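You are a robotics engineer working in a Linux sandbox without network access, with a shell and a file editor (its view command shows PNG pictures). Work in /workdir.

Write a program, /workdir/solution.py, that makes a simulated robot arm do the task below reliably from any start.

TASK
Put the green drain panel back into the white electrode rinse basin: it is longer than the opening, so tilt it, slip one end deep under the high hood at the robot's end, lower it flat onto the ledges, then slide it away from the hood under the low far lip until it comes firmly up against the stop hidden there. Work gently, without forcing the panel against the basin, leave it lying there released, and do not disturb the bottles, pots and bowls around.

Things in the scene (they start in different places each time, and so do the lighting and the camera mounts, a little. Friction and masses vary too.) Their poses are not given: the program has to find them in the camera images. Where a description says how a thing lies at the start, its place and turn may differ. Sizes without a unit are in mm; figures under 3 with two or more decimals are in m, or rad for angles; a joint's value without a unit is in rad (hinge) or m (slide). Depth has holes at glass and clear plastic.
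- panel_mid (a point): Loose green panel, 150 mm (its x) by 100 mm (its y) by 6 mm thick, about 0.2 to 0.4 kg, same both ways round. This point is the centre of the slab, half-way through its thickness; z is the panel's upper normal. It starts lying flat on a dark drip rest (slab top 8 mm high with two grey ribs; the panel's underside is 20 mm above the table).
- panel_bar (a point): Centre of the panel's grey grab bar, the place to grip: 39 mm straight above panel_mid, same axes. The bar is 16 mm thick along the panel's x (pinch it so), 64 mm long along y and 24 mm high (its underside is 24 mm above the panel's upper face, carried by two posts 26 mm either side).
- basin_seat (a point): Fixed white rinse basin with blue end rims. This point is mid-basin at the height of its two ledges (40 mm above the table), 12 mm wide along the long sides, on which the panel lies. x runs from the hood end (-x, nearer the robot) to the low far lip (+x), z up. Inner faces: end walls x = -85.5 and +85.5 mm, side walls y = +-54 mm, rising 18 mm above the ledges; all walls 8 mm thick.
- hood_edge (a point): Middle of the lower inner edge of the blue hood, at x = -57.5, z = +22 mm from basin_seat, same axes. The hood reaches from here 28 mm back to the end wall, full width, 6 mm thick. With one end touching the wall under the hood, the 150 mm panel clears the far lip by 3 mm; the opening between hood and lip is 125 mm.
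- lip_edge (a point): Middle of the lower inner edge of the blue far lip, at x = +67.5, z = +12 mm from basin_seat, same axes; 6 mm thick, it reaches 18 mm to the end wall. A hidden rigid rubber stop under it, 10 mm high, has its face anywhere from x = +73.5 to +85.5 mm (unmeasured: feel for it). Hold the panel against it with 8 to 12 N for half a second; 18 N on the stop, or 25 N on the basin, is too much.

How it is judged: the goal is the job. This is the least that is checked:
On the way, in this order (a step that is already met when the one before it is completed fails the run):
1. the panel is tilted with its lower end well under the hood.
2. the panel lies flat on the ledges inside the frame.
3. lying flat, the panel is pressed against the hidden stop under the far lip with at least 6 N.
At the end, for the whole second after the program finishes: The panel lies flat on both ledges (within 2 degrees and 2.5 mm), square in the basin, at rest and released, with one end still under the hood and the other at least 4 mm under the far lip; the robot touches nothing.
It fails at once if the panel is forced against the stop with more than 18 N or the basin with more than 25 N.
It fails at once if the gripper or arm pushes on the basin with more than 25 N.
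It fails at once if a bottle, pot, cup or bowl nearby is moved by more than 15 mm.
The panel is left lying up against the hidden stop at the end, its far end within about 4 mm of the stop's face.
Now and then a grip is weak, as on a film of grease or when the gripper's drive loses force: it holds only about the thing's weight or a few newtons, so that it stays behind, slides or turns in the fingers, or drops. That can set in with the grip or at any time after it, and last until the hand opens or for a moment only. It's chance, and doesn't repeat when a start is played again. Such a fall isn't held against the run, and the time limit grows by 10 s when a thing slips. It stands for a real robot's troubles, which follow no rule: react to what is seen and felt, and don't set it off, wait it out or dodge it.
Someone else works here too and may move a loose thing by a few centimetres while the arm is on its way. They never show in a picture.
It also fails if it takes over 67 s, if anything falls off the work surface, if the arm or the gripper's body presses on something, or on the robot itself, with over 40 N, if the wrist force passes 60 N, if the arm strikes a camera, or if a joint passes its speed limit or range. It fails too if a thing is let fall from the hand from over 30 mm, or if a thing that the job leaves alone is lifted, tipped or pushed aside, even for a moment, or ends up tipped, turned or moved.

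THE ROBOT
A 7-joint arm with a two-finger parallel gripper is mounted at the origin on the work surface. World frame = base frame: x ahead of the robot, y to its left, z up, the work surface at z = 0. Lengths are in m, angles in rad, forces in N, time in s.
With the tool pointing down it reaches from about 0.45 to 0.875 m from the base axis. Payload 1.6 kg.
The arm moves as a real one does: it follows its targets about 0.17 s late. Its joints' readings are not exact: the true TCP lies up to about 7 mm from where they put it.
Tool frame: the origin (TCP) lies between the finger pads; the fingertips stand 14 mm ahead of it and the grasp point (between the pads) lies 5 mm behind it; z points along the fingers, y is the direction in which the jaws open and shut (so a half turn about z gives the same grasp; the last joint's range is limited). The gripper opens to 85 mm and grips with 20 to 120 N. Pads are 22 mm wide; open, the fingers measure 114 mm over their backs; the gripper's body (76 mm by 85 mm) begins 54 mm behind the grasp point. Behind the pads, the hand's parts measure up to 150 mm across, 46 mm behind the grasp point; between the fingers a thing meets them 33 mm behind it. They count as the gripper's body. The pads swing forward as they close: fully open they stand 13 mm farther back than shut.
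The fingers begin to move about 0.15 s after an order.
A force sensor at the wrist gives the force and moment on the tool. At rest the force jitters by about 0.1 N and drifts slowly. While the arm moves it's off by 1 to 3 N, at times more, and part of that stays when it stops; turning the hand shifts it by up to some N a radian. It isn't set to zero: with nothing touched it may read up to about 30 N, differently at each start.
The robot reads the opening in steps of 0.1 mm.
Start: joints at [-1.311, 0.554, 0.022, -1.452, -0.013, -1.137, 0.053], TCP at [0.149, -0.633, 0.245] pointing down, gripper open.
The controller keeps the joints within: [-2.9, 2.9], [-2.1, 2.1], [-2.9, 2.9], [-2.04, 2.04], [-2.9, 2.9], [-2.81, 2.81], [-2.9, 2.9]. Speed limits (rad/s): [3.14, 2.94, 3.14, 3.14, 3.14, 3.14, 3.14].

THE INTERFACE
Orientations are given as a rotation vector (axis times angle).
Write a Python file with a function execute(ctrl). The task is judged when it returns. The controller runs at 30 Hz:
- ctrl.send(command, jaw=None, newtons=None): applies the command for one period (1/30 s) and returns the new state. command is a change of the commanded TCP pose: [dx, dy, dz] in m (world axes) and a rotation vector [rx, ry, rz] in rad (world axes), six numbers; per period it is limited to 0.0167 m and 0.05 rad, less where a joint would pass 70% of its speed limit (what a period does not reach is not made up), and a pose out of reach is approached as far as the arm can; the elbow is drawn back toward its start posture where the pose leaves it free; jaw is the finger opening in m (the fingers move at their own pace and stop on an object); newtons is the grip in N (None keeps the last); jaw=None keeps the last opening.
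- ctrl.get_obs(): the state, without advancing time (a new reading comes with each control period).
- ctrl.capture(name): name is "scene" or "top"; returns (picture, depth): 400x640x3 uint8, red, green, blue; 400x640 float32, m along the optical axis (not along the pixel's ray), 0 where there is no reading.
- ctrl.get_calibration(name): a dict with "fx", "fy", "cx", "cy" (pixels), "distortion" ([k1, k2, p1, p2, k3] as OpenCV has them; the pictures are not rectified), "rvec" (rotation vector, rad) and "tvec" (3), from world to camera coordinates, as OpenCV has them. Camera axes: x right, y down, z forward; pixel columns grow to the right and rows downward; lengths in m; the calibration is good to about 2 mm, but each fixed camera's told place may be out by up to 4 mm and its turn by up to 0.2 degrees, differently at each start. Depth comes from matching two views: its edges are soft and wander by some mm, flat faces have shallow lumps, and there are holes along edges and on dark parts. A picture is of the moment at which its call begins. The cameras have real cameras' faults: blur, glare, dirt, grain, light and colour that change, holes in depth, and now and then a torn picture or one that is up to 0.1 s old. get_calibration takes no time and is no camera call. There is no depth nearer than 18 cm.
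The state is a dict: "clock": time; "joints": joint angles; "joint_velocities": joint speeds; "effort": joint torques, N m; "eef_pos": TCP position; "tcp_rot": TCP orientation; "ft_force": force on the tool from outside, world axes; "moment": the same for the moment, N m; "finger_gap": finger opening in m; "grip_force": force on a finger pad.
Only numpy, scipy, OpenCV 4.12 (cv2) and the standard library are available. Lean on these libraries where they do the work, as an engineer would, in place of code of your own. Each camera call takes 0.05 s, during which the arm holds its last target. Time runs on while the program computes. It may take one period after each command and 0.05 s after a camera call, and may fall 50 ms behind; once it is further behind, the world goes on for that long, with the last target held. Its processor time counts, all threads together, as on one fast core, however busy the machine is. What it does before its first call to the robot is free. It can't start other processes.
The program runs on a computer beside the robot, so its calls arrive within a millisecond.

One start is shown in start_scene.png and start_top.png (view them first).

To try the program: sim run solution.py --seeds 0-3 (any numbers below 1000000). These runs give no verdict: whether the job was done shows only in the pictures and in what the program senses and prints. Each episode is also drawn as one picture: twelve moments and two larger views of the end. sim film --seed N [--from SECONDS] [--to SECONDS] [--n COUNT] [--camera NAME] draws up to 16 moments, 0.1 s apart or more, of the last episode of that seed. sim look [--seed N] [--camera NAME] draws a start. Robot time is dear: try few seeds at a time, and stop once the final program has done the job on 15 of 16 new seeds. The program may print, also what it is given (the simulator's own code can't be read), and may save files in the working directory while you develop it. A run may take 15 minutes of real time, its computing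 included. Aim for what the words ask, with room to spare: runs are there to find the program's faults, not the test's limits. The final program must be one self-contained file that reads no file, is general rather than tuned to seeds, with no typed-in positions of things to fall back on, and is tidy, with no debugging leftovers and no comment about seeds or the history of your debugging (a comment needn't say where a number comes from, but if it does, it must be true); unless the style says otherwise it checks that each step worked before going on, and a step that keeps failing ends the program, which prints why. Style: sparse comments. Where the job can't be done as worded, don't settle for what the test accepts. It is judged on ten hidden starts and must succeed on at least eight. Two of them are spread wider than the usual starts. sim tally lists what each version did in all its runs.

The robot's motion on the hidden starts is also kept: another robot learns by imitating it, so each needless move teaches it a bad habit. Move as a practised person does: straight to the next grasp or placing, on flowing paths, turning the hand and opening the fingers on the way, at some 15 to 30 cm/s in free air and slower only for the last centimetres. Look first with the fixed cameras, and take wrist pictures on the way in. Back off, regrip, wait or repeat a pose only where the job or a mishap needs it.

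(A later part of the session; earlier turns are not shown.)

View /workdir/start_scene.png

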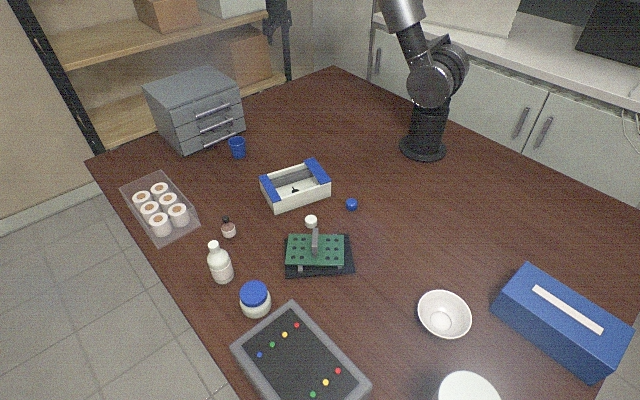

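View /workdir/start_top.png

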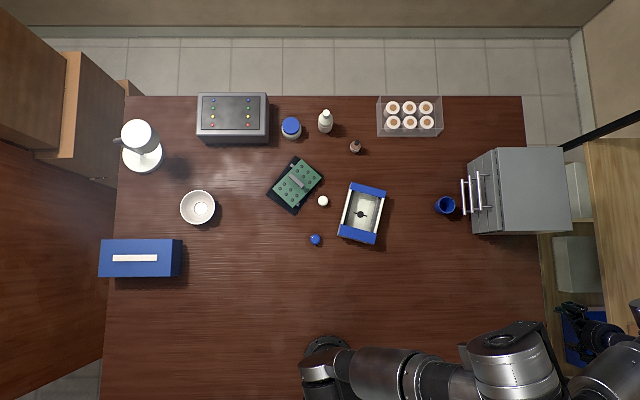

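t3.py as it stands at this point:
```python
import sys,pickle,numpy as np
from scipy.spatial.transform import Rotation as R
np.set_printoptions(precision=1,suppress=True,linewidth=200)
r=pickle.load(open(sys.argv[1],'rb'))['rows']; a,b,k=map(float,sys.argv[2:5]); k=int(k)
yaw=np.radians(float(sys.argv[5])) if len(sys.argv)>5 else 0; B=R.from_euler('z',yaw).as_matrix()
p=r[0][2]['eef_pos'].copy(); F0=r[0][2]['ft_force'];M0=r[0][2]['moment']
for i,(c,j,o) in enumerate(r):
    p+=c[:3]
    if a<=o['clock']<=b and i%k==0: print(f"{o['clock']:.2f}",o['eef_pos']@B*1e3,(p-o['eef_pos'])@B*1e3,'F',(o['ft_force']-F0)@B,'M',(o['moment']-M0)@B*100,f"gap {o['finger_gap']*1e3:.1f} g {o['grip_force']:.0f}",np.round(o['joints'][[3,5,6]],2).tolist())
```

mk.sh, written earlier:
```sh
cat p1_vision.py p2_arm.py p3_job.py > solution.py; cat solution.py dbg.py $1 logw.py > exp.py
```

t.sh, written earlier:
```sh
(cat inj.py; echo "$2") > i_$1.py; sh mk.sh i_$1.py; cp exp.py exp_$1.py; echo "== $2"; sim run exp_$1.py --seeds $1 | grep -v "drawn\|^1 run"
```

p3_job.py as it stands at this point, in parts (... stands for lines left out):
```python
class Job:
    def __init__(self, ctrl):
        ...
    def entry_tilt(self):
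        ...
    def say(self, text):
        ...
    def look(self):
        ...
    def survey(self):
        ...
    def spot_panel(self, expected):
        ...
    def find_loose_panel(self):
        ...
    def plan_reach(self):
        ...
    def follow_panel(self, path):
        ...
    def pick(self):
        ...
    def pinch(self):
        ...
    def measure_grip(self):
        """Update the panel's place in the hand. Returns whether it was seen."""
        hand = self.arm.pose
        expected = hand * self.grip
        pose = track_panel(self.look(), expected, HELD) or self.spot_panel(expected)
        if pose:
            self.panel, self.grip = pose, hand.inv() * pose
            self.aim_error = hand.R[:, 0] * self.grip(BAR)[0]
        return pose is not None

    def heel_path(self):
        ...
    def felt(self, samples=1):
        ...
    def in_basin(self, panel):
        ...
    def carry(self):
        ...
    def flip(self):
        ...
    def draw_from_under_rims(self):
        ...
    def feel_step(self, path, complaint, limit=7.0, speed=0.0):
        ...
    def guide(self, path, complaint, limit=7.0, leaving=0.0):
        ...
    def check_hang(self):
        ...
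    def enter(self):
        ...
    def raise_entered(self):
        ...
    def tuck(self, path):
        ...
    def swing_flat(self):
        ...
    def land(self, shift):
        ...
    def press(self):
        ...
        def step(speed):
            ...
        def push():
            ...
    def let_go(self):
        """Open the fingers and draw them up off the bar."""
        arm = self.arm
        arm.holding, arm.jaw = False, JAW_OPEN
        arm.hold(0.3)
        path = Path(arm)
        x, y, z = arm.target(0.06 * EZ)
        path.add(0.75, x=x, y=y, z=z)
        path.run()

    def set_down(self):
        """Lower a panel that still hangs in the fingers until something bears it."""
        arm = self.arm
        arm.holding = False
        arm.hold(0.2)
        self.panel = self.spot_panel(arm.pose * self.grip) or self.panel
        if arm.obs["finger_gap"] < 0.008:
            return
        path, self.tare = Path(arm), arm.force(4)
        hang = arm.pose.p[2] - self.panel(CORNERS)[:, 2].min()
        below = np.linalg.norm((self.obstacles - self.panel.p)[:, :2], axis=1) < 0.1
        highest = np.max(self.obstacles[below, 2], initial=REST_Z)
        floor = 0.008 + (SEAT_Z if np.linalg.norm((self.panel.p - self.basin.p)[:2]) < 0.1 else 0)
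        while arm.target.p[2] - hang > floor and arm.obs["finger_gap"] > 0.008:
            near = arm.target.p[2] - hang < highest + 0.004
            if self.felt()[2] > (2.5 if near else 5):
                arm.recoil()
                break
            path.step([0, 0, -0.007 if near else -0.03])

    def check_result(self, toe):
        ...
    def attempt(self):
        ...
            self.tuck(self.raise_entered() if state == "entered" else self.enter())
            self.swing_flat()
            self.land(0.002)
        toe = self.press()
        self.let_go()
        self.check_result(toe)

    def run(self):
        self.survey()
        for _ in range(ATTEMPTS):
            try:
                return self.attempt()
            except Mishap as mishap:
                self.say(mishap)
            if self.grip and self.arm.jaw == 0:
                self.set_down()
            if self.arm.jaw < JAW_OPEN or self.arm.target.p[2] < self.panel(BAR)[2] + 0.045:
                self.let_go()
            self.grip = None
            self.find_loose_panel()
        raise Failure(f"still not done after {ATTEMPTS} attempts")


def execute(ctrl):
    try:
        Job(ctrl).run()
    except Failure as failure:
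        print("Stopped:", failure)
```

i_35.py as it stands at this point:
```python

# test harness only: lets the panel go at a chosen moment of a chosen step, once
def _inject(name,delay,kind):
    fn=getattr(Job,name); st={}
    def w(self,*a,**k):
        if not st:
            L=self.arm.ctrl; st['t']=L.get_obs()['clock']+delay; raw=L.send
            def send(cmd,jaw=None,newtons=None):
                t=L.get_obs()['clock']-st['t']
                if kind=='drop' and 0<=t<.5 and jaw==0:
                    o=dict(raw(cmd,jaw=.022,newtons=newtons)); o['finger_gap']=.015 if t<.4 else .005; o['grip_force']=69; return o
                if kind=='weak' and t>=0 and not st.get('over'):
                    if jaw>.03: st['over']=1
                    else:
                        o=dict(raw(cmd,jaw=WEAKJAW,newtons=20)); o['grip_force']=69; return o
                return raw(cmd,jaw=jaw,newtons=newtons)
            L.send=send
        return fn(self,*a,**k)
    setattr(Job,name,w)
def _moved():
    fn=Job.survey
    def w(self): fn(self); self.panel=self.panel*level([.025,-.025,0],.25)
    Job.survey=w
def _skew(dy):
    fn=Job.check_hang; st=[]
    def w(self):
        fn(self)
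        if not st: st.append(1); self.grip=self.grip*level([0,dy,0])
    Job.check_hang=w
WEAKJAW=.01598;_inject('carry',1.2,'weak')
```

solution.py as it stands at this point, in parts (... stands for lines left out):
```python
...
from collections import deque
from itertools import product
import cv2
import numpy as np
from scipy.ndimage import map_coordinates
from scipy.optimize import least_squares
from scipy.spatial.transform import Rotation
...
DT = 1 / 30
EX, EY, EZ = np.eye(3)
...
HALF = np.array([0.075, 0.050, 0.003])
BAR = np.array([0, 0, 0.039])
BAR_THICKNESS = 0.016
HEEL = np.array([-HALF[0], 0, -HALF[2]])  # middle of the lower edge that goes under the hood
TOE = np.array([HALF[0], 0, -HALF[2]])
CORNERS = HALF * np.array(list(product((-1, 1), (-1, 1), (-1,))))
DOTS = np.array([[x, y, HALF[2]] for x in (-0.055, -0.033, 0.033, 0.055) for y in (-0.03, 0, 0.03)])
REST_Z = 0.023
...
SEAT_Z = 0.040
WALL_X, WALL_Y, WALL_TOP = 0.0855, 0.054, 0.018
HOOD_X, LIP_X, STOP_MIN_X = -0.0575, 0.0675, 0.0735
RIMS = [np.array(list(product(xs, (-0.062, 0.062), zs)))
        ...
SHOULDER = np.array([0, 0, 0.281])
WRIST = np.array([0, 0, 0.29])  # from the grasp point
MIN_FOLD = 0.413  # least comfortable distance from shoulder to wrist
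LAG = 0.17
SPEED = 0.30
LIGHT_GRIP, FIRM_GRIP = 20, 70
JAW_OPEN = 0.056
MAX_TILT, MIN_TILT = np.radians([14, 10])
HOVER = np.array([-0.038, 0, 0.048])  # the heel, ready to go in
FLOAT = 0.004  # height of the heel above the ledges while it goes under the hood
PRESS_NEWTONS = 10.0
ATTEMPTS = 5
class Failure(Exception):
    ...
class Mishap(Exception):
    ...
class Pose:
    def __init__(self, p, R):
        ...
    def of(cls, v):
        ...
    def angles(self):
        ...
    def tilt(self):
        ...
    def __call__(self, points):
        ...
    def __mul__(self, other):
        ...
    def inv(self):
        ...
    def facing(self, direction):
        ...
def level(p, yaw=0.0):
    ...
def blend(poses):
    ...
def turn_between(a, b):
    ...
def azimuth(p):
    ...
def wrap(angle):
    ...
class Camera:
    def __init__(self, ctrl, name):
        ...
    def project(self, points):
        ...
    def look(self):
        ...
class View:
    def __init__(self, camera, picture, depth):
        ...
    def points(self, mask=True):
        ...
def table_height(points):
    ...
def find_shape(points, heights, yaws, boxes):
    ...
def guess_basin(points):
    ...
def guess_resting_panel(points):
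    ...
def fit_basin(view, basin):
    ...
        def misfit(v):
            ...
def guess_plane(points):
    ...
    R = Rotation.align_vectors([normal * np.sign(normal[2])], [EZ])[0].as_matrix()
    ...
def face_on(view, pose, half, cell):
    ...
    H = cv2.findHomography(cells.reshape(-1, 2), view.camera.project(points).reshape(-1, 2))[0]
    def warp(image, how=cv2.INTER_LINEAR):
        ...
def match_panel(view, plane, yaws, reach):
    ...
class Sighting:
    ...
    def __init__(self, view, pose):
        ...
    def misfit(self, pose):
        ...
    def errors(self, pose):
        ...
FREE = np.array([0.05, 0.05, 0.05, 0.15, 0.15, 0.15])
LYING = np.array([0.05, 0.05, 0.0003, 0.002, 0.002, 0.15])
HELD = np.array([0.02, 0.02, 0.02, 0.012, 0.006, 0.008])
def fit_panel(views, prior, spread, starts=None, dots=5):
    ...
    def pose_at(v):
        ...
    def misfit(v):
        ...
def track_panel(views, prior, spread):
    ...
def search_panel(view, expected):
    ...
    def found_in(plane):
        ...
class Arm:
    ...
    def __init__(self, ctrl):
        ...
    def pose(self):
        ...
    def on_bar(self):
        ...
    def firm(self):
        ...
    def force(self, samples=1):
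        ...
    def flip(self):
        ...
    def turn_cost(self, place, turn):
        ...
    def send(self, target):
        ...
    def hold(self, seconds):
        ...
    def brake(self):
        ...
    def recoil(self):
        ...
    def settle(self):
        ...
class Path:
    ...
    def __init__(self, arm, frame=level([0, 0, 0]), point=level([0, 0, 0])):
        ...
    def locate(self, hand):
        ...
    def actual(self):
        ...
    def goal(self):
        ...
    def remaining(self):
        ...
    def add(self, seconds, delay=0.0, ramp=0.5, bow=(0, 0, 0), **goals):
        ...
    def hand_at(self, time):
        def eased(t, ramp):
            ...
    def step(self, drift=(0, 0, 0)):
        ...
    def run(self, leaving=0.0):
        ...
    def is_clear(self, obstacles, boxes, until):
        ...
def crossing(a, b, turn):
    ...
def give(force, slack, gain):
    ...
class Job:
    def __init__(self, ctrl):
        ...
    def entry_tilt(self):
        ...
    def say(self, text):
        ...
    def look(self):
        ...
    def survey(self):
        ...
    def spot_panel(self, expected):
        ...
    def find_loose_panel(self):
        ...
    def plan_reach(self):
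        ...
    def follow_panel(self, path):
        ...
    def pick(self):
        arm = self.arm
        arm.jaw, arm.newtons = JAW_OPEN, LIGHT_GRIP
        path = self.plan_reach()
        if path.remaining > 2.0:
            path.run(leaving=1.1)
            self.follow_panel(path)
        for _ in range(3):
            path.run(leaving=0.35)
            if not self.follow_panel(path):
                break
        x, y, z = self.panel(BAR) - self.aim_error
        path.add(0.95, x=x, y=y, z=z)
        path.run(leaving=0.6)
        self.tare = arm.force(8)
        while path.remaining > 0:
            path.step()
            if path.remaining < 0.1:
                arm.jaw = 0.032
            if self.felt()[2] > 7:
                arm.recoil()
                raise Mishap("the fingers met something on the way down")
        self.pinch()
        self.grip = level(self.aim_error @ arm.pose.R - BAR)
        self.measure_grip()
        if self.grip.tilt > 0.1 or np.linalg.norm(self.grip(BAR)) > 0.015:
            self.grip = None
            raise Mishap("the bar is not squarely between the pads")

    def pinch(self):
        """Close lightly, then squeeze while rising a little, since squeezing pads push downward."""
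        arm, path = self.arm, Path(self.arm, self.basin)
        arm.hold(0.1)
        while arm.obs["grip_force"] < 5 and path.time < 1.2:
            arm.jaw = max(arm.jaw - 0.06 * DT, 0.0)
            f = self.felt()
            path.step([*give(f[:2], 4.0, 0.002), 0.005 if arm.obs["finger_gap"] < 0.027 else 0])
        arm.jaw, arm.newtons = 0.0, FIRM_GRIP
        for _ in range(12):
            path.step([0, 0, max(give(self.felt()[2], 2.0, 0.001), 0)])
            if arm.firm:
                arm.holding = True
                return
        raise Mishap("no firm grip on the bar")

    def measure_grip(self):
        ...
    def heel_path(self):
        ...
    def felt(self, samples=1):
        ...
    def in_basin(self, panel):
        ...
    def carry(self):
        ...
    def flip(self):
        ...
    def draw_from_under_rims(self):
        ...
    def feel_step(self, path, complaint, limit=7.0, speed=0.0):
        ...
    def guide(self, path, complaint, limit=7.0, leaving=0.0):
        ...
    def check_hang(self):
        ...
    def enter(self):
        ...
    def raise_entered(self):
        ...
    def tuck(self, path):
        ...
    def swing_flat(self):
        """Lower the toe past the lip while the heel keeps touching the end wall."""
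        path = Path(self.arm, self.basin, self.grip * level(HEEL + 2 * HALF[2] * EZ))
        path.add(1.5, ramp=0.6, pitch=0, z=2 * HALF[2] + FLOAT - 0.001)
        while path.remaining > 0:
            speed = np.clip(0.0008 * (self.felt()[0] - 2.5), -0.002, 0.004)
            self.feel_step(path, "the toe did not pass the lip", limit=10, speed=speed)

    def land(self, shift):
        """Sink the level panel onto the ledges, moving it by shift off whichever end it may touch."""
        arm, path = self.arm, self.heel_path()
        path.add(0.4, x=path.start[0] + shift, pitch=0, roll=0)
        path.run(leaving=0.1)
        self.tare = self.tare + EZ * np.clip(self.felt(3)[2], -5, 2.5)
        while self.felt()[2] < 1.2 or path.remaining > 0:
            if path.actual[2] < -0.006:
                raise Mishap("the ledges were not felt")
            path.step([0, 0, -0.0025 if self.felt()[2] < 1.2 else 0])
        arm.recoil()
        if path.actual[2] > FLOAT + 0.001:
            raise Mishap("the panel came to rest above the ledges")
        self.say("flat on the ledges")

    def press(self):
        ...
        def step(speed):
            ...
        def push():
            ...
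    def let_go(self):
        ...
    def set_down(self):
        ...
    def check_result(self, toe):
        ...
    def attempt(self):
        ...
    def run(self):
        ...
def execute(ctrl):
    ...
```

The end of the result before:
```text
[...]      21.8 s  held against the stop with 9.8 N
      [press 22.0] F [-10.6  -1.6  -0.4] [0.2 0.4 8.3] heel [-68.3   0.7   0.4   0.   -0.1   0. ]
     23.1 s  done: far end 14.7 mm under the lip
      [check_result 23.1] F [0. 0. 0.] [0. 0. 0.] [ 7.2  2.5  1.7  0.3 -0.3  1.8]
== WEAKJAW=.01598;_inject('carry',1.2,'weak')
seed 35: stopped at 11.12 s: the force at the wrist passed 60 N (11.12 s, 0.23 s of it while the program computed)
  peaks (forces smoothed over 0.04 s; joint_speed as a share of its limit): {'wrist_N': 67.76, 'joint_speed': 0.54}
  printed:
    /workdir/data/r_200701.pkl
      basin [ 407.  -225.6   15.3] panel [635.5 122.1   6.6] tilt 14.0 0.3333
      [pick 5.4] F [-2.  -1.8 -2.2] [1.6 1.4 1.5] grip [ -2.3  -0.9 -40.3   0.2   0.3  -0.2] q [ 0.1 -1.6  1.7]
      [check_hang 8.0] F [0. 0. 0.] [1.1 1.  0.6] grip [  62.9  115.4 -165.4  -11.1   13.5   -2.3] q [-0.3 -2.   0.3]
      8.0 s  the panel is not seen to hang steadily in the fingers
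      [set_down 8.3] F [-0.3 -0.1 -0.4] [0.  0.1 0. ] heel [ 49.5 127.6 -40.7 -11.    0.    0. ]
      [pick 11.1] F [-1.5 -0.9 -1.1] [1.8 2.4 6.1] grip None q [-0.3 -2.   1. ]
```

```bash
cd /workdir; sim film --seed 35 --from 9.6 --to 11.1 --n 6; python3 t3.py data/r_200701.pkl 8 11.2 3 | cut -c1-150
```

```text
picture: /workdir/pics/part_0_35.png
8.22 [ 430.2 -220.5  143.8] [-0.3  0.2 -1. ] F [-0.5  0.1 -0.1] M [-3.4 18.7  2.4] gap 16.0 g 0 [-2.03, -0.6, 0.35]
8.32 [ 430.1 -220.6  143.7] [-0.2  0.3 -0.9] F [-0.6  0.1 -0.4] M [-2.1 17.6 -0.2] gap 16.0 g 0 [-2.03, -0.6, 0.35]
8.47 [ 430.  -220.7  143.7] [-0.1  0.4 -0.9] F [-0.6  0.1 -0.3] M [-4.6 17.7  1.3] gap 16.0 g 0 [-2.03, -0.6, 0.35]
8.57 [ 430.  -220.7  143.6] [-0.1  0.5 -0.9] F [-0.5 -0.  -0.1] M [-3.2 18.   0.7] gap 21.8 g 0 [-2.03, -0.6, 0.35]
8.67 [ 430.  -220.7  143.6] [-0.1  0.5 -0.8] F [-0.5 -0.  -0.2] M [-5.1 17.4  0.8] gap 36.7 g 0 [-2.03, -0.6, 0.35]
8.77 [ 430.  -220.7  143.6] [-0.3  0.4  0. ] F [-0.4 -0.1 -0.2] M [-3.3 17.5  2.3] gap 51.7 g 0 [-2.03, -0.6, 0.35]
8.87 [ 429.5 -220.6  143.7] [-1.1  0.   5.4] F [-0.3 -0.3 -0.5] M [-4.  17.   2.9] gap 56.0 g 0 [-2.03, -0.6, 0.35]
8.97 [ 427.4 -220.8  145.7] [-1.7 -0.5 15. ] F [-1.1 -0.3 -1. ] M [-5.2 19.   1.2] gap 56.0 g 0 [-2.03, -0.6, 0.35]
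9.07 [ 425.3 -221.5  153.8] [-3.3 -0.6 22. ] F [-0.6 -0.9 -0.5] M [-3.4 18.1  2.5] gap 56.0 g 0 [-2.03, -0.62, 0.36]
9.17 [ 423.3 -222.5  167.4] [-4.6 -0.5 22.3] F [-1.  -0.3  0.5] M [-3.8 16.3 -0.7] gap 56.0 g 0 [-2.02, -0.65, 0.38]
9.27 [ 420.9 -223.4  182.1] [-4.2 -0.1 16.1] F [-0.2 -0.3  0.3] M [-4.6 17.5  3.1] gap 56.0 g 0 [-2.01, -0.68, 0.4]
9.37 [ 418.8 -223.9  193.6] [-2.8  0.3  7.3] F [-0.8 -0.2  0.4] M [-4.6 16.4  2. ] gap 56.0 g 0 [-2.01, -0.7, 0.41]
9.52 [ 416.9 -224.   200.6] [-0.9  0.4  0.4] F [-0.4 -0.3  0. ] M [-4.2 16.9  2.5] gap 56.0 g 0 [-2.0, -0.72, 0.42]
9.62 [ 416.4 -223.9  201.1] [ 0.8  2.2 -0.1] F [-0.6 -0.4 -0.3] M [-5.6 17.   1.5] gap 56.0 g 0 [-2.0, -0.72, 0.42]
9.72 [ 416.7 -223.   201.4] [ 4.9  9.1 -1.8] F [-0.6 -0.5 -0.5] M [-7.8 17.4  0.9] gap 56.0 g 0 [-2.0, -0.72, 0.43]
9.82 [ 419.1 -218.4  201.3] [11.4 20.  -6.8] F [-1.5 -1.3 -0. ] M [-8.7 18.9  1.6] gap 56.0 g 0 [-2.0, -0.72, 0.47]
9.92 [ 425.3 -207.7  198.6] [ 18.   31.8 -13.8] F [-1.9 -1.2  1.2] M [-10.5  16.7   0.8] gap 56.0 g 0 [-1.99, -0.72, 0.54]
10.02 [ 435.7 -190.1  192.1] [ 22.2  39.9 -20.7] F [-0.6 -0.8  0.3] M [-6.6 16.2  1.9] gap 56.0 g 0 [-1.99, -0.71, 0.64]
10.12 [ 449.4 -167.4  181.5] [ 22.9  42.5 -25. ] F [-1.  -0.7  0.7] M [-4.1 12.7  1.4] gap 56.0 g 0 [-1.97, -0.71, 0.76]
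10.22 [ 463.9 -142.6  167.9] [ 20.3  38.6 -26.4] F [ 0.1 -0.2  0.5] M [-0.2  6.2  3.3] gap 56.0 g 0 [-1.95, -0.72, 0.88]
10.32 [ 476.9 -119.4  152.9] [ 14.9  28.9 -26.3] F [-0.3 -0.6  1.4] M [1.8 1.5 1.7] gap 56.0 g 0 [-1.92, -0.73, 0.97]
10.42 [ 486.6 -102.   137.6] [  8.7  17.6 -24.7] F [0.1 0.1 0.3] M [ 4.4 -0.5  1.1] gap 56.0 g 0 [-1.9, -0.74, 1.04]
10.57 [492.8 -88.7 117.3] [  2.9   5.2 -14.7] F [-0.6  0.3 -0.6] M [ 3.7 -1.9  1.6] gap 56.0 g 0 [-1.89, -0.73, 1.09]
10.67 [494.9 -85.8 109.2] [ -1.3   1.8 -14.5] F [-0.3  0.3 -0.2] M [ 0.5 -0.7  1.9] gap 56.0 g 0 [-1.89, -0.72, 1.1]
10.77 [495.6 -84.7 102. ] [ -8.2  -1.1 -16.1] F [ 0.5  0.4 -0.1] M [ 0.6 -3.2  1.9] gap 56.0 g 0 [-1.89, -0.7, 1.09]
10.87 [491.3 -85.4  93.3] [-14.5  -3.2 -19.6] F [-0.1  0.3 -0.1] M [ 0.  -3.2  1.3] gap 56.0 g 0 [-1.91, -0.68, 1.08]
10.97 [483.2 -87.6  82.4] [-20.   -4.6 -24.2] F [ 0.4  0.1 -0.3] M [ 1.2 -4.3  1. ] gap 56.0 g 0 [-1.93, -0.65, 1.06]
11.07 [472.1 -90.6  69.1] [-22.7  -5.4 -26.7] F [-1.   0.5  0.3] M [-0.1 -1.7  0.9] gap 56.0 g 0 [-1.96, -0.6, 1.03]
```

```bash
cd /workdir; python3 - <<'E'
def sub(s,a,b):
    assert a in s,a
    return s.replace(a,b)
s=open('p3_job.py').read()
s=sub(s,'''            self.aim_error = hand.R[:, 0] * self.grip(BAR)[0]
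''','''            if abs(self.grip(BAR)[0]) < 0.012 and np.linalg.norm(self.grip(BAR)) < 0.02:
                self.aim_error = hand.R[:, 0] * self.grip(BAR)[0]
''')
s=sub(s,'''        arm.holding = False
        arm.hold(0.2)
        self.panel = self.spot_panel(arm.pose * self.grip) or self.panel
        if arm.obs["finger_gap"] < 0.008:
            return
''','')
a=s.index("    def run(self)"); b=s.index("def execute")
s=s[:a]+'''    def recover(self):
        """Get the hand free of the panel and find out how the panel lies."""
        arm = self.arm
        arm.holding = False
        arm.hold(0.2)
        if self.grip:
            self.panel = arm.pose * self.grip
        self.panel = self.spot_panel(self.panel) or self.panel
        reach = np.linalg.norm(self.panel(BAR) - arm.pose.p)
        if self.grip and reach < 0.04:
            self.set_down()
        if reach < 0.055:
            self.let_go()
        arm.jaw, self.grip = JAW_OPEN, None
        self.find_loose_panel()

    def run(self):
        self.survey()
        for attempt in range(ATTEMPTS):
            try:
                if attempt:
                    self.recover()
                return self.attempt()
            except Mishap as mishap:
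                self.say(mishap)
        self.recover()
        raise Failure(f"still not done after {ATTEMPTS} attempts")


'''+s[b:]
s=sub(s,'''        arm.holding, arm.jaw = False, JAW_OPEN
        arm.hold(0.3)''','''        arm.holding, arm.jaw, self.grip = False, JAW_OPEN, None
        arm.hold(0.3)''')
open('p3_job.py','w').write(s)
E
sh t.sh 35 "WEAKJAW=.01598;_inject('carry',1.2,'weak')";  sh t.sh 51 "WEAKJAW=.0159;_inject('carry',0.0,'weak')"; sh t.sh 52 "_inject('carry',1.3,'drop')"
```

```text
== WEAKJAW=.01598;_inject('carry',1.2,'weak')
seed 35: ran (27.07 s, 0.27 s of it while the program computed)
  peaks (forces smoothed over 0.04 s; joint_speed as a share of its limit): {'wrist_N': 12.68, 'joint_speed': 0.54}
  printed:
    /workdir/data/r_048548.pkl
      basin [ 407.  -225.7   15.3] panel [635.4 122.1   6.6] tilt 14.0 0.3667
      [pick 5.4] F [-2.  -1.7 -2. ] [1.7 1.5 1.4] grip [ -2.   -0.7 -40.7   0.1   0.2  -0.2] q [ 0.1 -1.6  1.7]
      [check_hang 8.0] F [0. 0. 0.] [1.1 0.9 0.6] grip [  64.2  115.5 -166.2  -10.5   13.6   -2.2] q [-0.3 -2.   0.3]
      8.0 s  the panel is not seen to hang steadily in the fingers
      [pick 11.0] F [-1.9 -1.7 -1.1] [ 1.6  1.6 17. ] grip [  4.    0.6 -38.6   0.   -0.2   0.2] q [-0.3 -1.9  1. ]
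     13.0 s  the panel has shifted in the fingers
      [check_hang 13.3] F [ 0.   0.  -0.7] [1.1 1.5 0.3] grip [  3.3  -3.6 -44.3  -0.1  -0.3   0.4] q [-0.3 -2.   0.3]
      [enter 14.9] F [-0.3 -0.4 -0.5] [0.5 0.6 0.6] heel [-45.7  -0.1  11.   -0.1 -14.1   0. ]
     16.9 s  heel at the end wall
      [tuck 16.9] F [-0.4 -0.6 -0.1] [4.3 0.6 0.9] heel [-84.5   0.1   4.1  -0.1 -14.2   0.1]
      [swing_flat 18.4] F [-2.9 -0.7 -1.1] [2.5 0.9 0.4] heel [-86.5  -0.1   2.8  -0.   -0.4   0. ]
     20.5 s  flat on the ledges
      [land 20.5] F [-2.6 -0.2 -0.4] [0.4 0.3 1.7] heel [-84.9  -0.2  -1.   -0.   -0.1   0. ]
     24.3 s  held against the stop with 10.3 N
      [press 24.6] F [-13.3  -0.7  -0.4] [0.3 1.8 7.8] heel [-69.7  -0.2  -1.1  -0.   -0.1   0. ]
     25.7 s  done: far end 14.7 mm under the lip
      [check_result 25.7] F [0. 0. 0.] [0. 0. 0.] [ 7.2  1.1  3.1 -0.7  0.4  1.3]
== WEAKJAW=.0159;_inject('carry',0.0,'weak')
seed 51: ran (19.02 s, 0.22 s of it while the program computed)
  peaks (forces smoothed over 0.04 s; joint_speed as a share of its limit): {'wrist_N': 11.93, 'joint_speed': 0.24}
  printed:
    /workdir/data/r_682324.pkl
      basin [ 570.3 -101.4   -9.5] panel [580.5  74.5 162.7] tilt 14.0 0.3167
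      [pick 5.2] F [-1.5 -2.  -2.7] [2.6 1.3 1.6] grip [  1.6  -0.8 -40.1   0.1  -0.3  -0.2] q [ 0.  -1.8  2.1]
      [check_hang 7.0] F [ 0.   0.  -0.5] [0.5 1.4 0. ] grip [  1.4   2.4 -39.    0.1   0.1  -0.2] q [-0.  -1.9  1.6]
      [enter 8.6] F [-0.4 -0.7 -0.5] [0.3 0.4 0.8] heel [-45.5  -1.1  10.1  -0.1 -14.   -0. ]
     10.6 s  heel at the end wall
      [tuck 10.6] F [-0.4 -0.5 -0.6] [3.7 0.5 0.4] heel [-83.5  -1.    3.7  -0.  -14.2  -0. ]
      [swing_flat 12.1] F [-0.5 -1.  -0.8] [1.6 0.7 1.6] heel [-84.6  -0.8   2.1  -0.   -0.3  -0. ]
     12.9 s  flat on the ledges
      [land 12.9] F [-3.5 -0.1 -1.4] [0.  0.3 0.3] heel [-83.   -1.1   1.6  -0.1   0.1  -0.1]
     16.3 s  held against the stop with 10.0 N
      [press 16.6] F [-10.9  -0.3  -0.8] [ 0.4  1.3 10.1] heel [-71.9  -0.9   1.5  -0.1  -0.1  -0. ]
     17.6 s  done: far end 9.7 mm under the lip
      [check_result 17.6] F [0. 0. 0.] [0. 0. 0.] [ 2.2 -1.2  5.   0.   0.9 -0.6]
== _inject('carry',1.3,'drop')
seed 52: ran (26.97 s, 0.26 s of it while the program computed)
  peaks (forces smoothed over 0.04 s; joint_speed as a share of its limit): {'wrist_N': 11.56, 'joint_speed': 0.25}
  printed:
    /workdir/data/r_121225.pkl
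      basin [ 535.7 -212.8  -17. ] panel [585.5 169.1 154.4] tilt 14.0 0.3583
      [pick 5.5] F [-2.  -1.5 -2. ] [3.4 2.1 1.2] grip [  2.5  -0.6 -40.2  -0.1  -0.2   0. ] q [ 0.  -1.7  2.4]
      7.6 s  the bar slipped in the fingers
      [pick 10.2] F [-2.3 -0.6 -1. ] [1.2 1.5 8.3] grip [ -0.8   1.  -40.1  -0.1  -0.4  -0.3] q [-0.  -1.8  1.8]
      [check_hang 12.2] F [-0.3  0.  -0.4] [0.4 1.6 0.5] grip [  0.   -0.9 -41.8   0.2  -0.3   0.1] q [-0.  -1.9  1.5]
      [enter 13.7] F [-0.4 -0.3 -0.6] [0.5 0.7 0.9] heel [-45.3  -0.9  11.4  -0.1 -14.1  -0. ]
     15.9 s  heel at the end wall
      [tuck 15.9] F [-0.5 -0.4 -1.2] [3.2 0.7 0.1] heel [-85.1  -0.9   4.6  -0.  -14.3  -0. ]
      [swing_flat 17.4] F [-1.6 -1.  -0.4] [1.8 1.  1.8] heel [-86.9  -0.5   3.   -0.   -0.4  -0. ]
     19.9 s  flat on the ledges
      [land 19.9] F [-1.7 -0.3 -0.2] [0.  0.2 2.2] heel [-84.6  -0.9  -1.6  -0.1  -0.1  -0. ]
     24.2 s  held against the stop with 10.0 N
      [press 24.5] F [-10.8  -0.3  -0.6] [0.1 0.7 8.6] heel [-66.6  -0.9  -1.3  -0.1  -0.1   0. ]
     25.6 s  done: far end 16.7 mm under the lip
      [check_result 25.6] F [0. 0. 0.] [0. 0. 0.] [ 9.2  0.4  2.3 -0.7  0.7  0.1]
```

```bash
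cd /workdir; python3 - <<'E'
def sub(s,a,b):
    assert a in s,a
    return s.replace(a,b)
s=open('p3_job.py').read()
s=sub(s,'''        arm.jaw, arm.newtons = 0.0, FIRM_GRIP
        for _ in range(12):
            path.step([0, 0, max(give(self.felt()[2], 2.0, 0.001), 0)])
            if arm.firm:
''','''        arm.jaw = 0.0
        for count in range(12):
            arm.newtons = min(arm.newtons + 10, FIRM_GRIP)
            path.step([0, 0, 0.006 if count < 5 else 0])
            if arm.firm and arm.newtons == FIRM_GRIP:
''')
s=sub(s,"pitch=0, z=2 * HALF[2] + FLOAT - 0.001)","pitch=0, z=2 * HALF[2] + FLOAT)")
s=sub(s,"-0.0025 if","-0.0028 if")
s=sub(s,"FLOAT + 0.001:","FLOAT + 0.002:")
open('p3_job.py','w').write(s)
E
sh mk.sh; sed -n '330,800p' solution.py; awk 'length>120' solution.py
```

```text
    """Pose of the panel from its dots and depth, or None if the pictures do not bear it out."""
    def pose_at(v):
        return prior * Pose(v[:3], cv2.Rodrigues(v[3:])[0])

    def misfit(v):
        pose = pose_at(v)
        return np.concatenate([s.misfit(pose) for s in sightings])

    v = np.zeros(6)
    starts = starts or [prior] * len(views)
    for _ in range(2):
        sightings = [s for s in map(Sighting, views, starts) if s.usable]
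        if not sightings:
            return None
        for _ in range(4):
            r = misfit(v)
            J = np.array([misfit(v + nudge) - r for nudge in 1e-5 * np.eye(6)]).T / 1e-5
            w = 1 / np.sqrt(1 + (r / 1.5) ** 2)
            v -= np.linalg.solve((J.T * w) @ J + np.diag(spread ** -2), J.T @ (w * r) + v / spread ** 2)
        starts = [pose_at(v)] * len(views)
    errors = np.concatenate([s.errors(starts[0]) for s in sightings])
    return starts[0] if np.sum(errors < 0.7) >= max(dots, 0.65 * len(errors)) else None


def track_panel(views, prior, spread):
    """The panel within about a centimetre of where it is expected, from all views or else from one."""
    starts = [match_panel(view, prior, [0.0], 0.012) for view in views]
    pose = fit_panel(views, prior, spread, starts)
    for view, start in zip(views, starts):
        pose = pose or fit_panel([view], prior, spread, [start])
    return pose


def search_panel(view, expected):
    """The panel near where it is expected or else wherever green shows, bar side up."""
    def found_in(plane):
        if plane is None or plane.tilt > 0.8:
            return None
        start = match_panel(view, plane, np.radians(np.arange(-88, 92, 4)), 0.06)
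        return fit_panel([view], start, FREE, dots=7 if view.camera.name == "top" else 6)

    pose = found_in(expected) or found_in(guess_plane(view.points(view.green)))
    for height in (HALF[2], REST_Z, SEAT_Z + HALF[2]):
        if pose and pose.tilt < 0.07 and abs(pose.p[2] - height) < 0.005:
            return fit_panel([view], level([*pose.p[:2], height], pose.angles[0]), LYING, [pose]) or pose
    return pose


# ---------------------------------------------------------------- moving

class Arm:
    """Poses are of the hand: origin at the grasp point, x along the jaws' travel, z up the fingers."""

    def __init__(self, ctrl):
        self.ctrl = ctrl
        self.obs = ctrl.get_obs()
        self.mount = Pose([0, 0, -0.005], np.array([[0, 1, 0], [1, 0, 0], [0, 0, -1.0]]))
        self.target = self.pose
        self.velocity = np.zeros(3)
        self.jaw, self.newtons = None, LIGHT_GRIP
        self.holding = False
        self.forces = deque([self.obs["ft_force"]], maxlen=8)
        self.twist_zero = self.obs["joints"][6] - azimuth(self.pose.p) + self.pose.angles[0]

    @property
    def pose(self):
        return Pose(self.obs["eef_pos"], Rotation.from_rotvec(self.obs["tcp_rot"]).as_matrix()) * self.mount

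    @property
    def on_bar(self):
        return abs(self.obs["finger_gap"] - BAR_THICKNESS) < 0.004

    @property
    def firm(self):
        return self.on_bar and self.obs["grip_force"] > 0.6 * FIRM_GRIP

    def force(self, samples=1):
        return np.mean(list(self.forces)[-samples:], 0)

    def flip(self):
        """Call the hand's other side +x."""
        half_turn = level([0, 0, 0], np.pi)
        self.mount, self.target = self.mount * half_turn, self.target * half_turn
        self.twist_zero += np.pi

    def turn_cost(self, place, turn):
        """Size of a turn about the vertical, with a penalty if it leaves the last joint little room."""
        here = self.target
        twist = wrap(self.twist_zero + azimuth(here.p) - here.angles[0]) + azimuth(place) - azimuth(here.p) - turn
        return abs(turn) + 100 * max(twist - 2.7, -1.5 - twist, 0)

    def send(self, target):
        old, new = (pose * self.mount.inv() for pose in (self.target, target))
        turn = Rotation.from_matrix(new.R @ old.R.T).as_rotvec()
        self.obs = self.ctrl.send(np.r_[new.p - old.p, turn], jaw=self.jaw, newtons=self.newtons)
        self.velocity, self.target = (target.p - self.target.p) / DT, target
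        self.forces.append(self.obs["ft_force"])
        if self.holding and not self.on_bar:
            self.holding = False
            self.brake()
            raise Mishap("the bar slipped in the fingers")

    def hold(self, seconds):
        for _ in range(round(seconds / DT)):
            self.send(self.target)

    def brake(self):
        while np.linalg.norm(self.velocity) > 0.04:
            self.send(Pose(self.target.p + 0.7 * DT * self.velocity, self.target.R))

    def recoil(self):
        """Take back the motion that the arm has not yet made."""
        self.send(Pose(self.target.p - np.clip(1.5 * LAG * self.velocity, -0.015, 0.015), self.target.R))
        self.velocity = np.zeros(3)

    def settle(self):
        """Let the arm catch up, and count further moves from where it stands."""
        self.hold(0.3)
        self.target = self.pose


class Path:
    """Overlapping smooth strokes of a point fixed to the hand, as x, y, z, yaw, pitch, roll in a frame."""

    def __init__(self, arm, frame=level([0, 0, 0]), point=level([0, 0, 0])):
        self.arm, self.frame, self.point = arm, frame, point
        self.start = self.locate(arm.target)
        self.strokes, self.time = [], 0.0

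    def locate(self, hand):
        pose = self.frame.inv() * hand * self.point
        return np.r_[pose.p, pose.angles]

    @property
    def actual(self):
        return self.locate(self.arm.pose)

    @property
    def goal(self):
        return self.start + sum(stroke[0] for stroke in self.strokes)

    @property
    def remaining(self):
        return max([begin + seconds - self.time for _, _, begin, seconds, _ in self.strokes] + [0])

    def add(self, seconds, delay=0.0, ramp=0.5, bow=(0, 0, 0), **goals):
        """A stroke to the named coordinates, bowed sideways by bow at its middle."""
        change = np.array([goals.get(name, now) - now
                           for name, now in zip(("x", "y", "z", "yaw", "pitch", "roll"), self.goal)])
        self.strokes.append((change, np.r_[bow, 0, 0, 0], self.time + delay, seconds, min(ramp, seconds / 2)))

    def hand_at(self, time):
        def eased(t, ramp):
            t = max(t, 0)
            return t - ramp / 2 if t > ramp else (t - ramp / np.pi * np.sin(np.pi * t / ramp)) / 2

        v = self.start.copy()
        for change, bow, begin, seconds, ramp in self.strokes:
            s = (eased(time - begin, ramp) - eased(time - begin - seconds + ramp, ramp)) / (seconds - ramp)
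            v += s * change + 4 * s * (1 - s) * bow
        return self.frame * Pose.of(v) * self.point.inv()

    def step(self, drift=(0, 0, 0)):
        """One period along the strokes, plus a velocity in the frame."""
        self.time += DT
        self.start[:3] += DT * np.asarray(drift)
        self.arm.send(self.hand_at(self.time))

    def run(self, leaving=0.0):
        while self.remaining > leaving + 1e-6:
            self.step()

    def is_clear(self, obstacles, boxes, until):
        """Whether boxes on the hand (half x, half y, lowest z) pass over the obstacles."""
        first = self.hand_at(0).p
        for time in np.arange(0.1, until, 0.1):
            hand = self.hand_at(time)
            if np.linalg.norm((hand.p - first)[:2]) < 0.005:
                continue
            x, y, z = hand.inv()(obstacles).T
            if any(np.any((abs(x) < hx) & (abs(y) < hy) & (z > low)) for hx, hy, low in boxes):
                return False
        return True


def crossing(a, b, turn):
    """Duration and sideways bow of a level move from a to b that keeps its distance from the robot's base."""
    a, b = a * [1, 1, 0], b * [1, 1, 0]
    s = np.linspace(0, 1, 21)[:, None]
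    outward = (a + b) / np.linalg.norm(a + b)
    nearest = min(0.5, np.linalg.norm(a) - 0.01, np.linalg.norm(b) - 0.01)
    for size in np.arange(0, 0.4, 0.01):
        points = a + s * (b - a) + 4 * s * (1 - s) * size * outward
        if np.linalg.norm(points, axis=1).min() > nearest:
            break
    length = np.linalg.norm(np.diff(points, axis=0), axis=1).sum()
    return 0.5 + max(length / SPEED, abs(turn) / 1.0, 0.3), size * outward


def give(force, slack, gain):
    """Velocity that yields to the part of a force beyond slack."""
    return gain * (force - np.clip(force, -slack, slack))


# ---------------------------------------------------------------- the job

class Job:
    def __init__(self, ctrl):
        self.cameras = [Camera(ctrl, name) for name in ("scene", "top")]
        self.arm = Arm(ctrl)
        self.basin = self.panel = self.obstacles = self.tilt = None
        self.grip = None  # the panel in the hand's frame
        self.aim_error = np.zeros(3)  # where the cameras see the pads' middle, less where the joints put it
        self.tare = None

    @property
    def entry_tilt(self):
        return min(self.tilt + 0.06, MAX_TILT)

    def say(self, text):
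        print(f"{self.arm.obs['clock']:5.1f} s  {text}")

    def look(self):
        return [camera.look() for camera in self.cameras]

    def survey(self):
        """Find basin, panel and obstacles, and make the two cameras agree at the basin."""
        for _ in range(4):
            views = self.look()
            for view in views:
                view.camera.origin[2] -= table_height(view.points())
            points = np.vstack([view.points() for view in views])
            guess = guess_basin(points)
            basins = [fit_basin(view, guess) for view in views]
            if not all(basins) or turn_between(*basins) > 0.012:
                continue
            self.basin = blend(basins)
            for camera, basin in zip(self.cameras, basins):
                camera.origin += self.basin.p - basin.p
            guess = guess_resting_panel(points)
            panels = [pose for pose in (search_panel(view, guess) for view in views) if pose]
            if panels and np.linalg.norm(panels[0].p - panels[-1].p) < 0.008:
                self.panel = blend([pose.facing(panels[0].R[:, 0]) for pose in panels])
                break
        else:
            raise Failure("the cameras do not show both the basin and the panel")
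        on_panel = (abs(self.panel.inv()(points)) < [0.085, 0.06, 0.07]).all(1)
        on_hand = np.linalg.norm((points - self.arm.pose.p)[:, :2], axis=1) < 0.15
        cells = np.round(points[(points[:, 2] > 0.025) & ~on_panel & ~on_hand] / 0.01)
        _, index, counts = np.unique(cells @ [1e6, 1e3, 1], return_index=True, return_counts=True)
        self.obstacles = 0.01 * cells[index[counts >= 3]]
        for self.tilt in np.linspace(MAX_TILT, MIN_TILT, 9):
            deepest = self.basin * Pose.of([-WALL_X, 0, FLOAT, 0, -self.tilt, 0])
            if np.linalg.norm(deepest(BAR + WRIST - HEEL) - SHOULDER) > MIN_FOLD:
                break

    def spot_panel(self, expected):
        for camera in self.cameras:
            pose = search_panel(camera.look(), expected)
            if pose:
                return pose.facing(expected.R[:, 0])
        return None

    def find_loose_panel(self):
        """Where the panel has come to rest; the hand moves out of the way if it hides it."""
        for tries in range(8):
            pose = self.spot_panel(self.panel)
            if pose and np.linalg.norm(pose.p - self.panel.p) < 0.004 and turn_between(pose, self.panel) < 0.06:
                self.panel = pose
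                return
            self.panel = pose or self.panel
            if tries == 3 and not pose:
                path = Path(self.arm)
                path.add(1.0, z=0.26, pitch=0, roll=0)
                x, y, _ = level([0, 0, 0], -0.3)(self.arm.target.p)
                path.add(1.1, delay=0.4, x=x, y=y)
                path.run()
            self.arm.hold(0.1)
        raise Failure("the panel is not to be seen lying bar side up")

    def plan_reach(self):
        """The most direct clear path to just above the bar."""
        arm = self.arm
        above = self.panel(BAR + 0.06 * EZ)
        turn = wrap(self.panel.angles[0] - arm.target.angles[0])
        turns = [turn, turn - np.pi, turn + np.pi]
        turn = min(turns, key=lambda t: arm.turn_cost(above, t))
        self.panel = self.panel.facing(level([0, 0, 0], arm.target.angles[0] + turn).R[:, 0])
        _, pitch, roll = self.panel.angles
        seconds, bow = crossing(arm.target.p, above, turn)
        fall = 0.5 + abs(above[2] - arm.target.p[2]) / 0.15
        for overlap in (fall - 0.25, 0.9, 0.6, 0.3, 0.0):
            path = Path(arm)
            path.add(seconds, bow=bow, x=above[0], y=above[1], yaw=path.start[3] + turn, pitch=pitch, roll=roll)
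            path.add(fall, delay=max(seconds - overlap, 0) if above[2] < arm.target.p[2] else 0, z=above[2])
            if path.is_clear(self.obstacles, [(0.065, 0.035, -0.035), (0.095, 0.06, 0.02)], seconds):
                break
        return path

    def follow_panel(self, path):
        """Look again, and bend the path if the panel has been moved. Returns whether it has."""
        pose = self.spot_panel(self.panel)
        if not pose or (np.linalg.norm(pose.p - self.panel.p) < 0.006 and turn_between(pose, self.panel) < 0.06):
            return False
        self.say("the panel has moved")
        x, y, z = pose(BAR + 0.06 * EZ)
        yaw, pitch, roll = pose.angles
        yaw = path.goal[3] + wrap(yaw - path.goal[3])
        seconds = 0.45 + max(np.linalg.norm(pose.p - self.panel.p) / SPEED, abs(yaw - path.goal[3]) * 1.5)
        path.add(seconds, x=x, y=y, z=z, yaw=yaw, pitch=pitch, roll=roll)
        self.panel = pose
        return True

    def pick(self):
        arm = self.arm
        arm.jaw, arm.newtons = JAW_OPEN, LIGHT_GRIP
        path = self.plan_reach()
        if path.remaining > 2.0:
            path.run(leaving=1.1)
            self.follow_panel(path)
        for _ in range(3):
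            path.run(leaving=0.35)
            if not self.follow_panel(path):
                break
        x, y, z = self.panel(BAR) - self.aim_error
        path.add(0.95, x=x, y=y, z=z)
        path.run(leaving=0.6)
        self.tare = arm.force(8)
        while path.remaining > 0:
            path.step()
            if path.remaining < 0.1:
                arm.jaw = 0.032
            if self.felt()[2] > 7:
                arm.recoil()
                raise Mishap("the fingers met something on the way down")
        self.pinch()
        self.grip = level(self.aim_error @ arm.pose.R - BAR)
        self.measure_grip()
        if self.grip.tilt > 0.1 or np.linalg.norm(self.grip(BAR)) > 0.015:
            self.grip = None
            raise Mishap("the bar is not squarely between the pads")

    def pinch(self):
        """Close lightly, then squeeze while rising a little, since squeezing pads push downward."""
        arm, path = self.arm, Path(self.arm, self.basin)
        arm.hold(0.1)
        while arm.obs["grip_force"] < 5 and path.time < 1.2:
            arm.jaw = max(arm.jaw - 0.06 * DT, 0.0)
            f = self.felt()
            path.step([*give(f[:2], 4.0, 0.002), 0.005 if arm.obs["finger_gap"] < 0.027 else 0])
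        arm.jaw = 0.0
        for count in range(12):
            arm.newtons = min(arm.newtons + 10, FIRM_GRIP)
            path.step([0, 0, 0.006 if count < 5 else 0])
            if arm.firm and arm.newtons == FIRM_GRIP:
                arm.holding = True
                return
        raise Mishap("no firm grip on the bar")

    def measure_grip(self):
        """Update the panel's place in the hand. Returns whether it was seen."""
        hand = self.arm.pose
        expected = hand * self.grip
        pose = track_panel(self.look(), expected, HELD) or self.spot_panel(expected)
        if pose:
            self.panel, self.grip = pose, hand.inv() * pose
            if abs(self.grip(BAR)[0]) < 0.012 and np.linalg.norm(self.grip(BAR)) < 0.02:
                self.aim_error = hand.R[:, 0] * self.grip(BAR)[0]
        return pose is not None

    def heel_path(self):
        return Path(self.arm, self.basin, self.grip * level(HEEL))

    def felt(self, samples=1):
        return (self.arm.force(samples) - self.tare) @ self.basin.R

    def in_basin(self, panel):
        """'seated' on the ledges, 'entered' with the heel on them and the toe on the lip, or None."""
        local = self.basin.inv() * panel
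        heel, toe = local(HEEL), local(TOE)
        if max(abs(heel[1]), abs(toe[1])) > 0.008 or abs(local.angles[2]) > 0.09 or abs(local.p[0]) > 0.06:
            return None
        if -0.006 < heel[2] < 0.007:
            return "seated" if toe[2] < 0.009 else "entered"
        return None

    def carry(self):
        """Lift the panel and bring it, tilting on the way, to just above the opening."""
        arm = self.arm
        local = self.basin.inv() * self.panel
        turn = -local.angles[0]
        if arm.turn_cost(self.basin.p, wrap(turn + np.pi)) < arm.turn_cost(self.basin.p, turn):
            self.flip()
        self.draw_from_under_rims()
        start = self.heel_path().start
        seconds, bow = crossing(arm.target.p, self.basin(HOVER - HEEL), start[3])
        tilting = min(seconds, 1.3)
        for extra, wait in product((0, 0.03, 0.07, 0.11), (0.45, 0.8)):
            path = self.heel_path()
            cruise = max(HOVER[2] + extra, start[2] + 0.02)
            rise = 0.45 + (cruise - start[2]) / 0.22
            path.add(rise, z=cruise)
            path.add(seconds, delay=wait * rise, bow=bow @ self.basin.R, x=HOVER[0], y=0, yaw=0, roll=0)
            arrival = path.remaining
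            path.add(tilting, delay=arrival - tilting, pitch=-self.entry_tilt)
            if cruise > HOVER[2]:
                path.add(0.5 + (cruise - HOVER[2]) / 0.2, delay=arrival - 0.4, z=HOVER[2])
            if path.is_clear(self.obstacles, [(HALF[0] + 0.015, HALF[1] + 0.015, -BAR[2] - 0.013)], arrival - 0.3):
                break
        path.run()

    def flip(self):
        half_turn = level([0, 0, 0], np.pi)
        self.arm.flip()
        self.grip, self.panel = half_turn * self.grip * half_turn, self.panel * half_turn

    def draw_from_under_rims(self):
        """A panel that fell askew into the basin is drawn lengthwise from under the hood or lip."""
        local = self.basin.inv() * self.panel
        x, y, z = local(CORNERS).T
        inside = (abs(x) < WALL_X + 0.004) & (abs(y) < WALL_Y + 0.004)
        under_hood = np.max(HOOD_X + 0.006 - x, where=inside & (z < 0.019), initial=0)
        under_lip = np.max(x - LIP_X + 0.006, where=inside & (z < 0.010), initial=0)
        if under_hood or under_lip:
            path = self.heel_path()
            axis = local.facing(EX).R[:, 0]
            x, y, z = path.start[:3] + axis * (under_hood - under_lip) + 0.002 * EZ
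            path.add(0.5 + abs(under_hood - under_lip) / 0.025, x=x, y=y, z=z)
            self.tare = self.arm.force(3)
            self.guide(path, "the panel is caught in the basin", limit=12)

    def feel_step(self, path, complaint, limit=7.0, speed=0.0):
        """One period inside the basin, yielding sideways and upward to light touches."""
        f = self.felt()
        if np.max(abs(f)) > limit:
            self.arm.recoil()
            raise Mishap(complaint)
        path.step([speed, give(f[1], 2.0, 0.001), give(f[2], 2.5, 0.001)])

    def guide(self, path, complaint, limit=7.0, leaving=0.0):
        while path.remaining > leaving:
            self.feel_step(path, complaint, limit)

    def check_hang(self):
        """Measure how the panel hangs in the hand above the basin; a slip that has stopped is allowed for."""
        arm = self.arm
        arm.settle()
        slack, misses = np.array([0.015, 0.010, 0.005]), 0
        for _ in range(6):
            before = self.grip
            if not self.measure_grip():
                misses += 1
                if misses % 2 == 0:  # another tilt throws the glare elsewhere
                    path = self.heel_path()
                    path.add(0.6, pitch=path.start[4] + 0.08)
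                    path.run()
                    arm.hold(0.2)
            elif self.grip.tilt > 0.35 or np.linalg.norm(self.grip(BAR)) > 0.026:
                break
            elif turn_between(self.grip, before) < 0.03 and all(abs(self.grip.p - before.p) < slack):
                return
            else:
                self.say("the panel has shifted in the fingers")
                slack = np.full(3, 0.002)
                arm.hold(0.15)
        raise Mishap("the panel is not seen to hang steadily in the fingers")

    def enter(self):
        """Bring the heel down between the side walls, just ahead of the hood."""
        path = self.heel_path()
        self.tare = self.arm.force(6)
```

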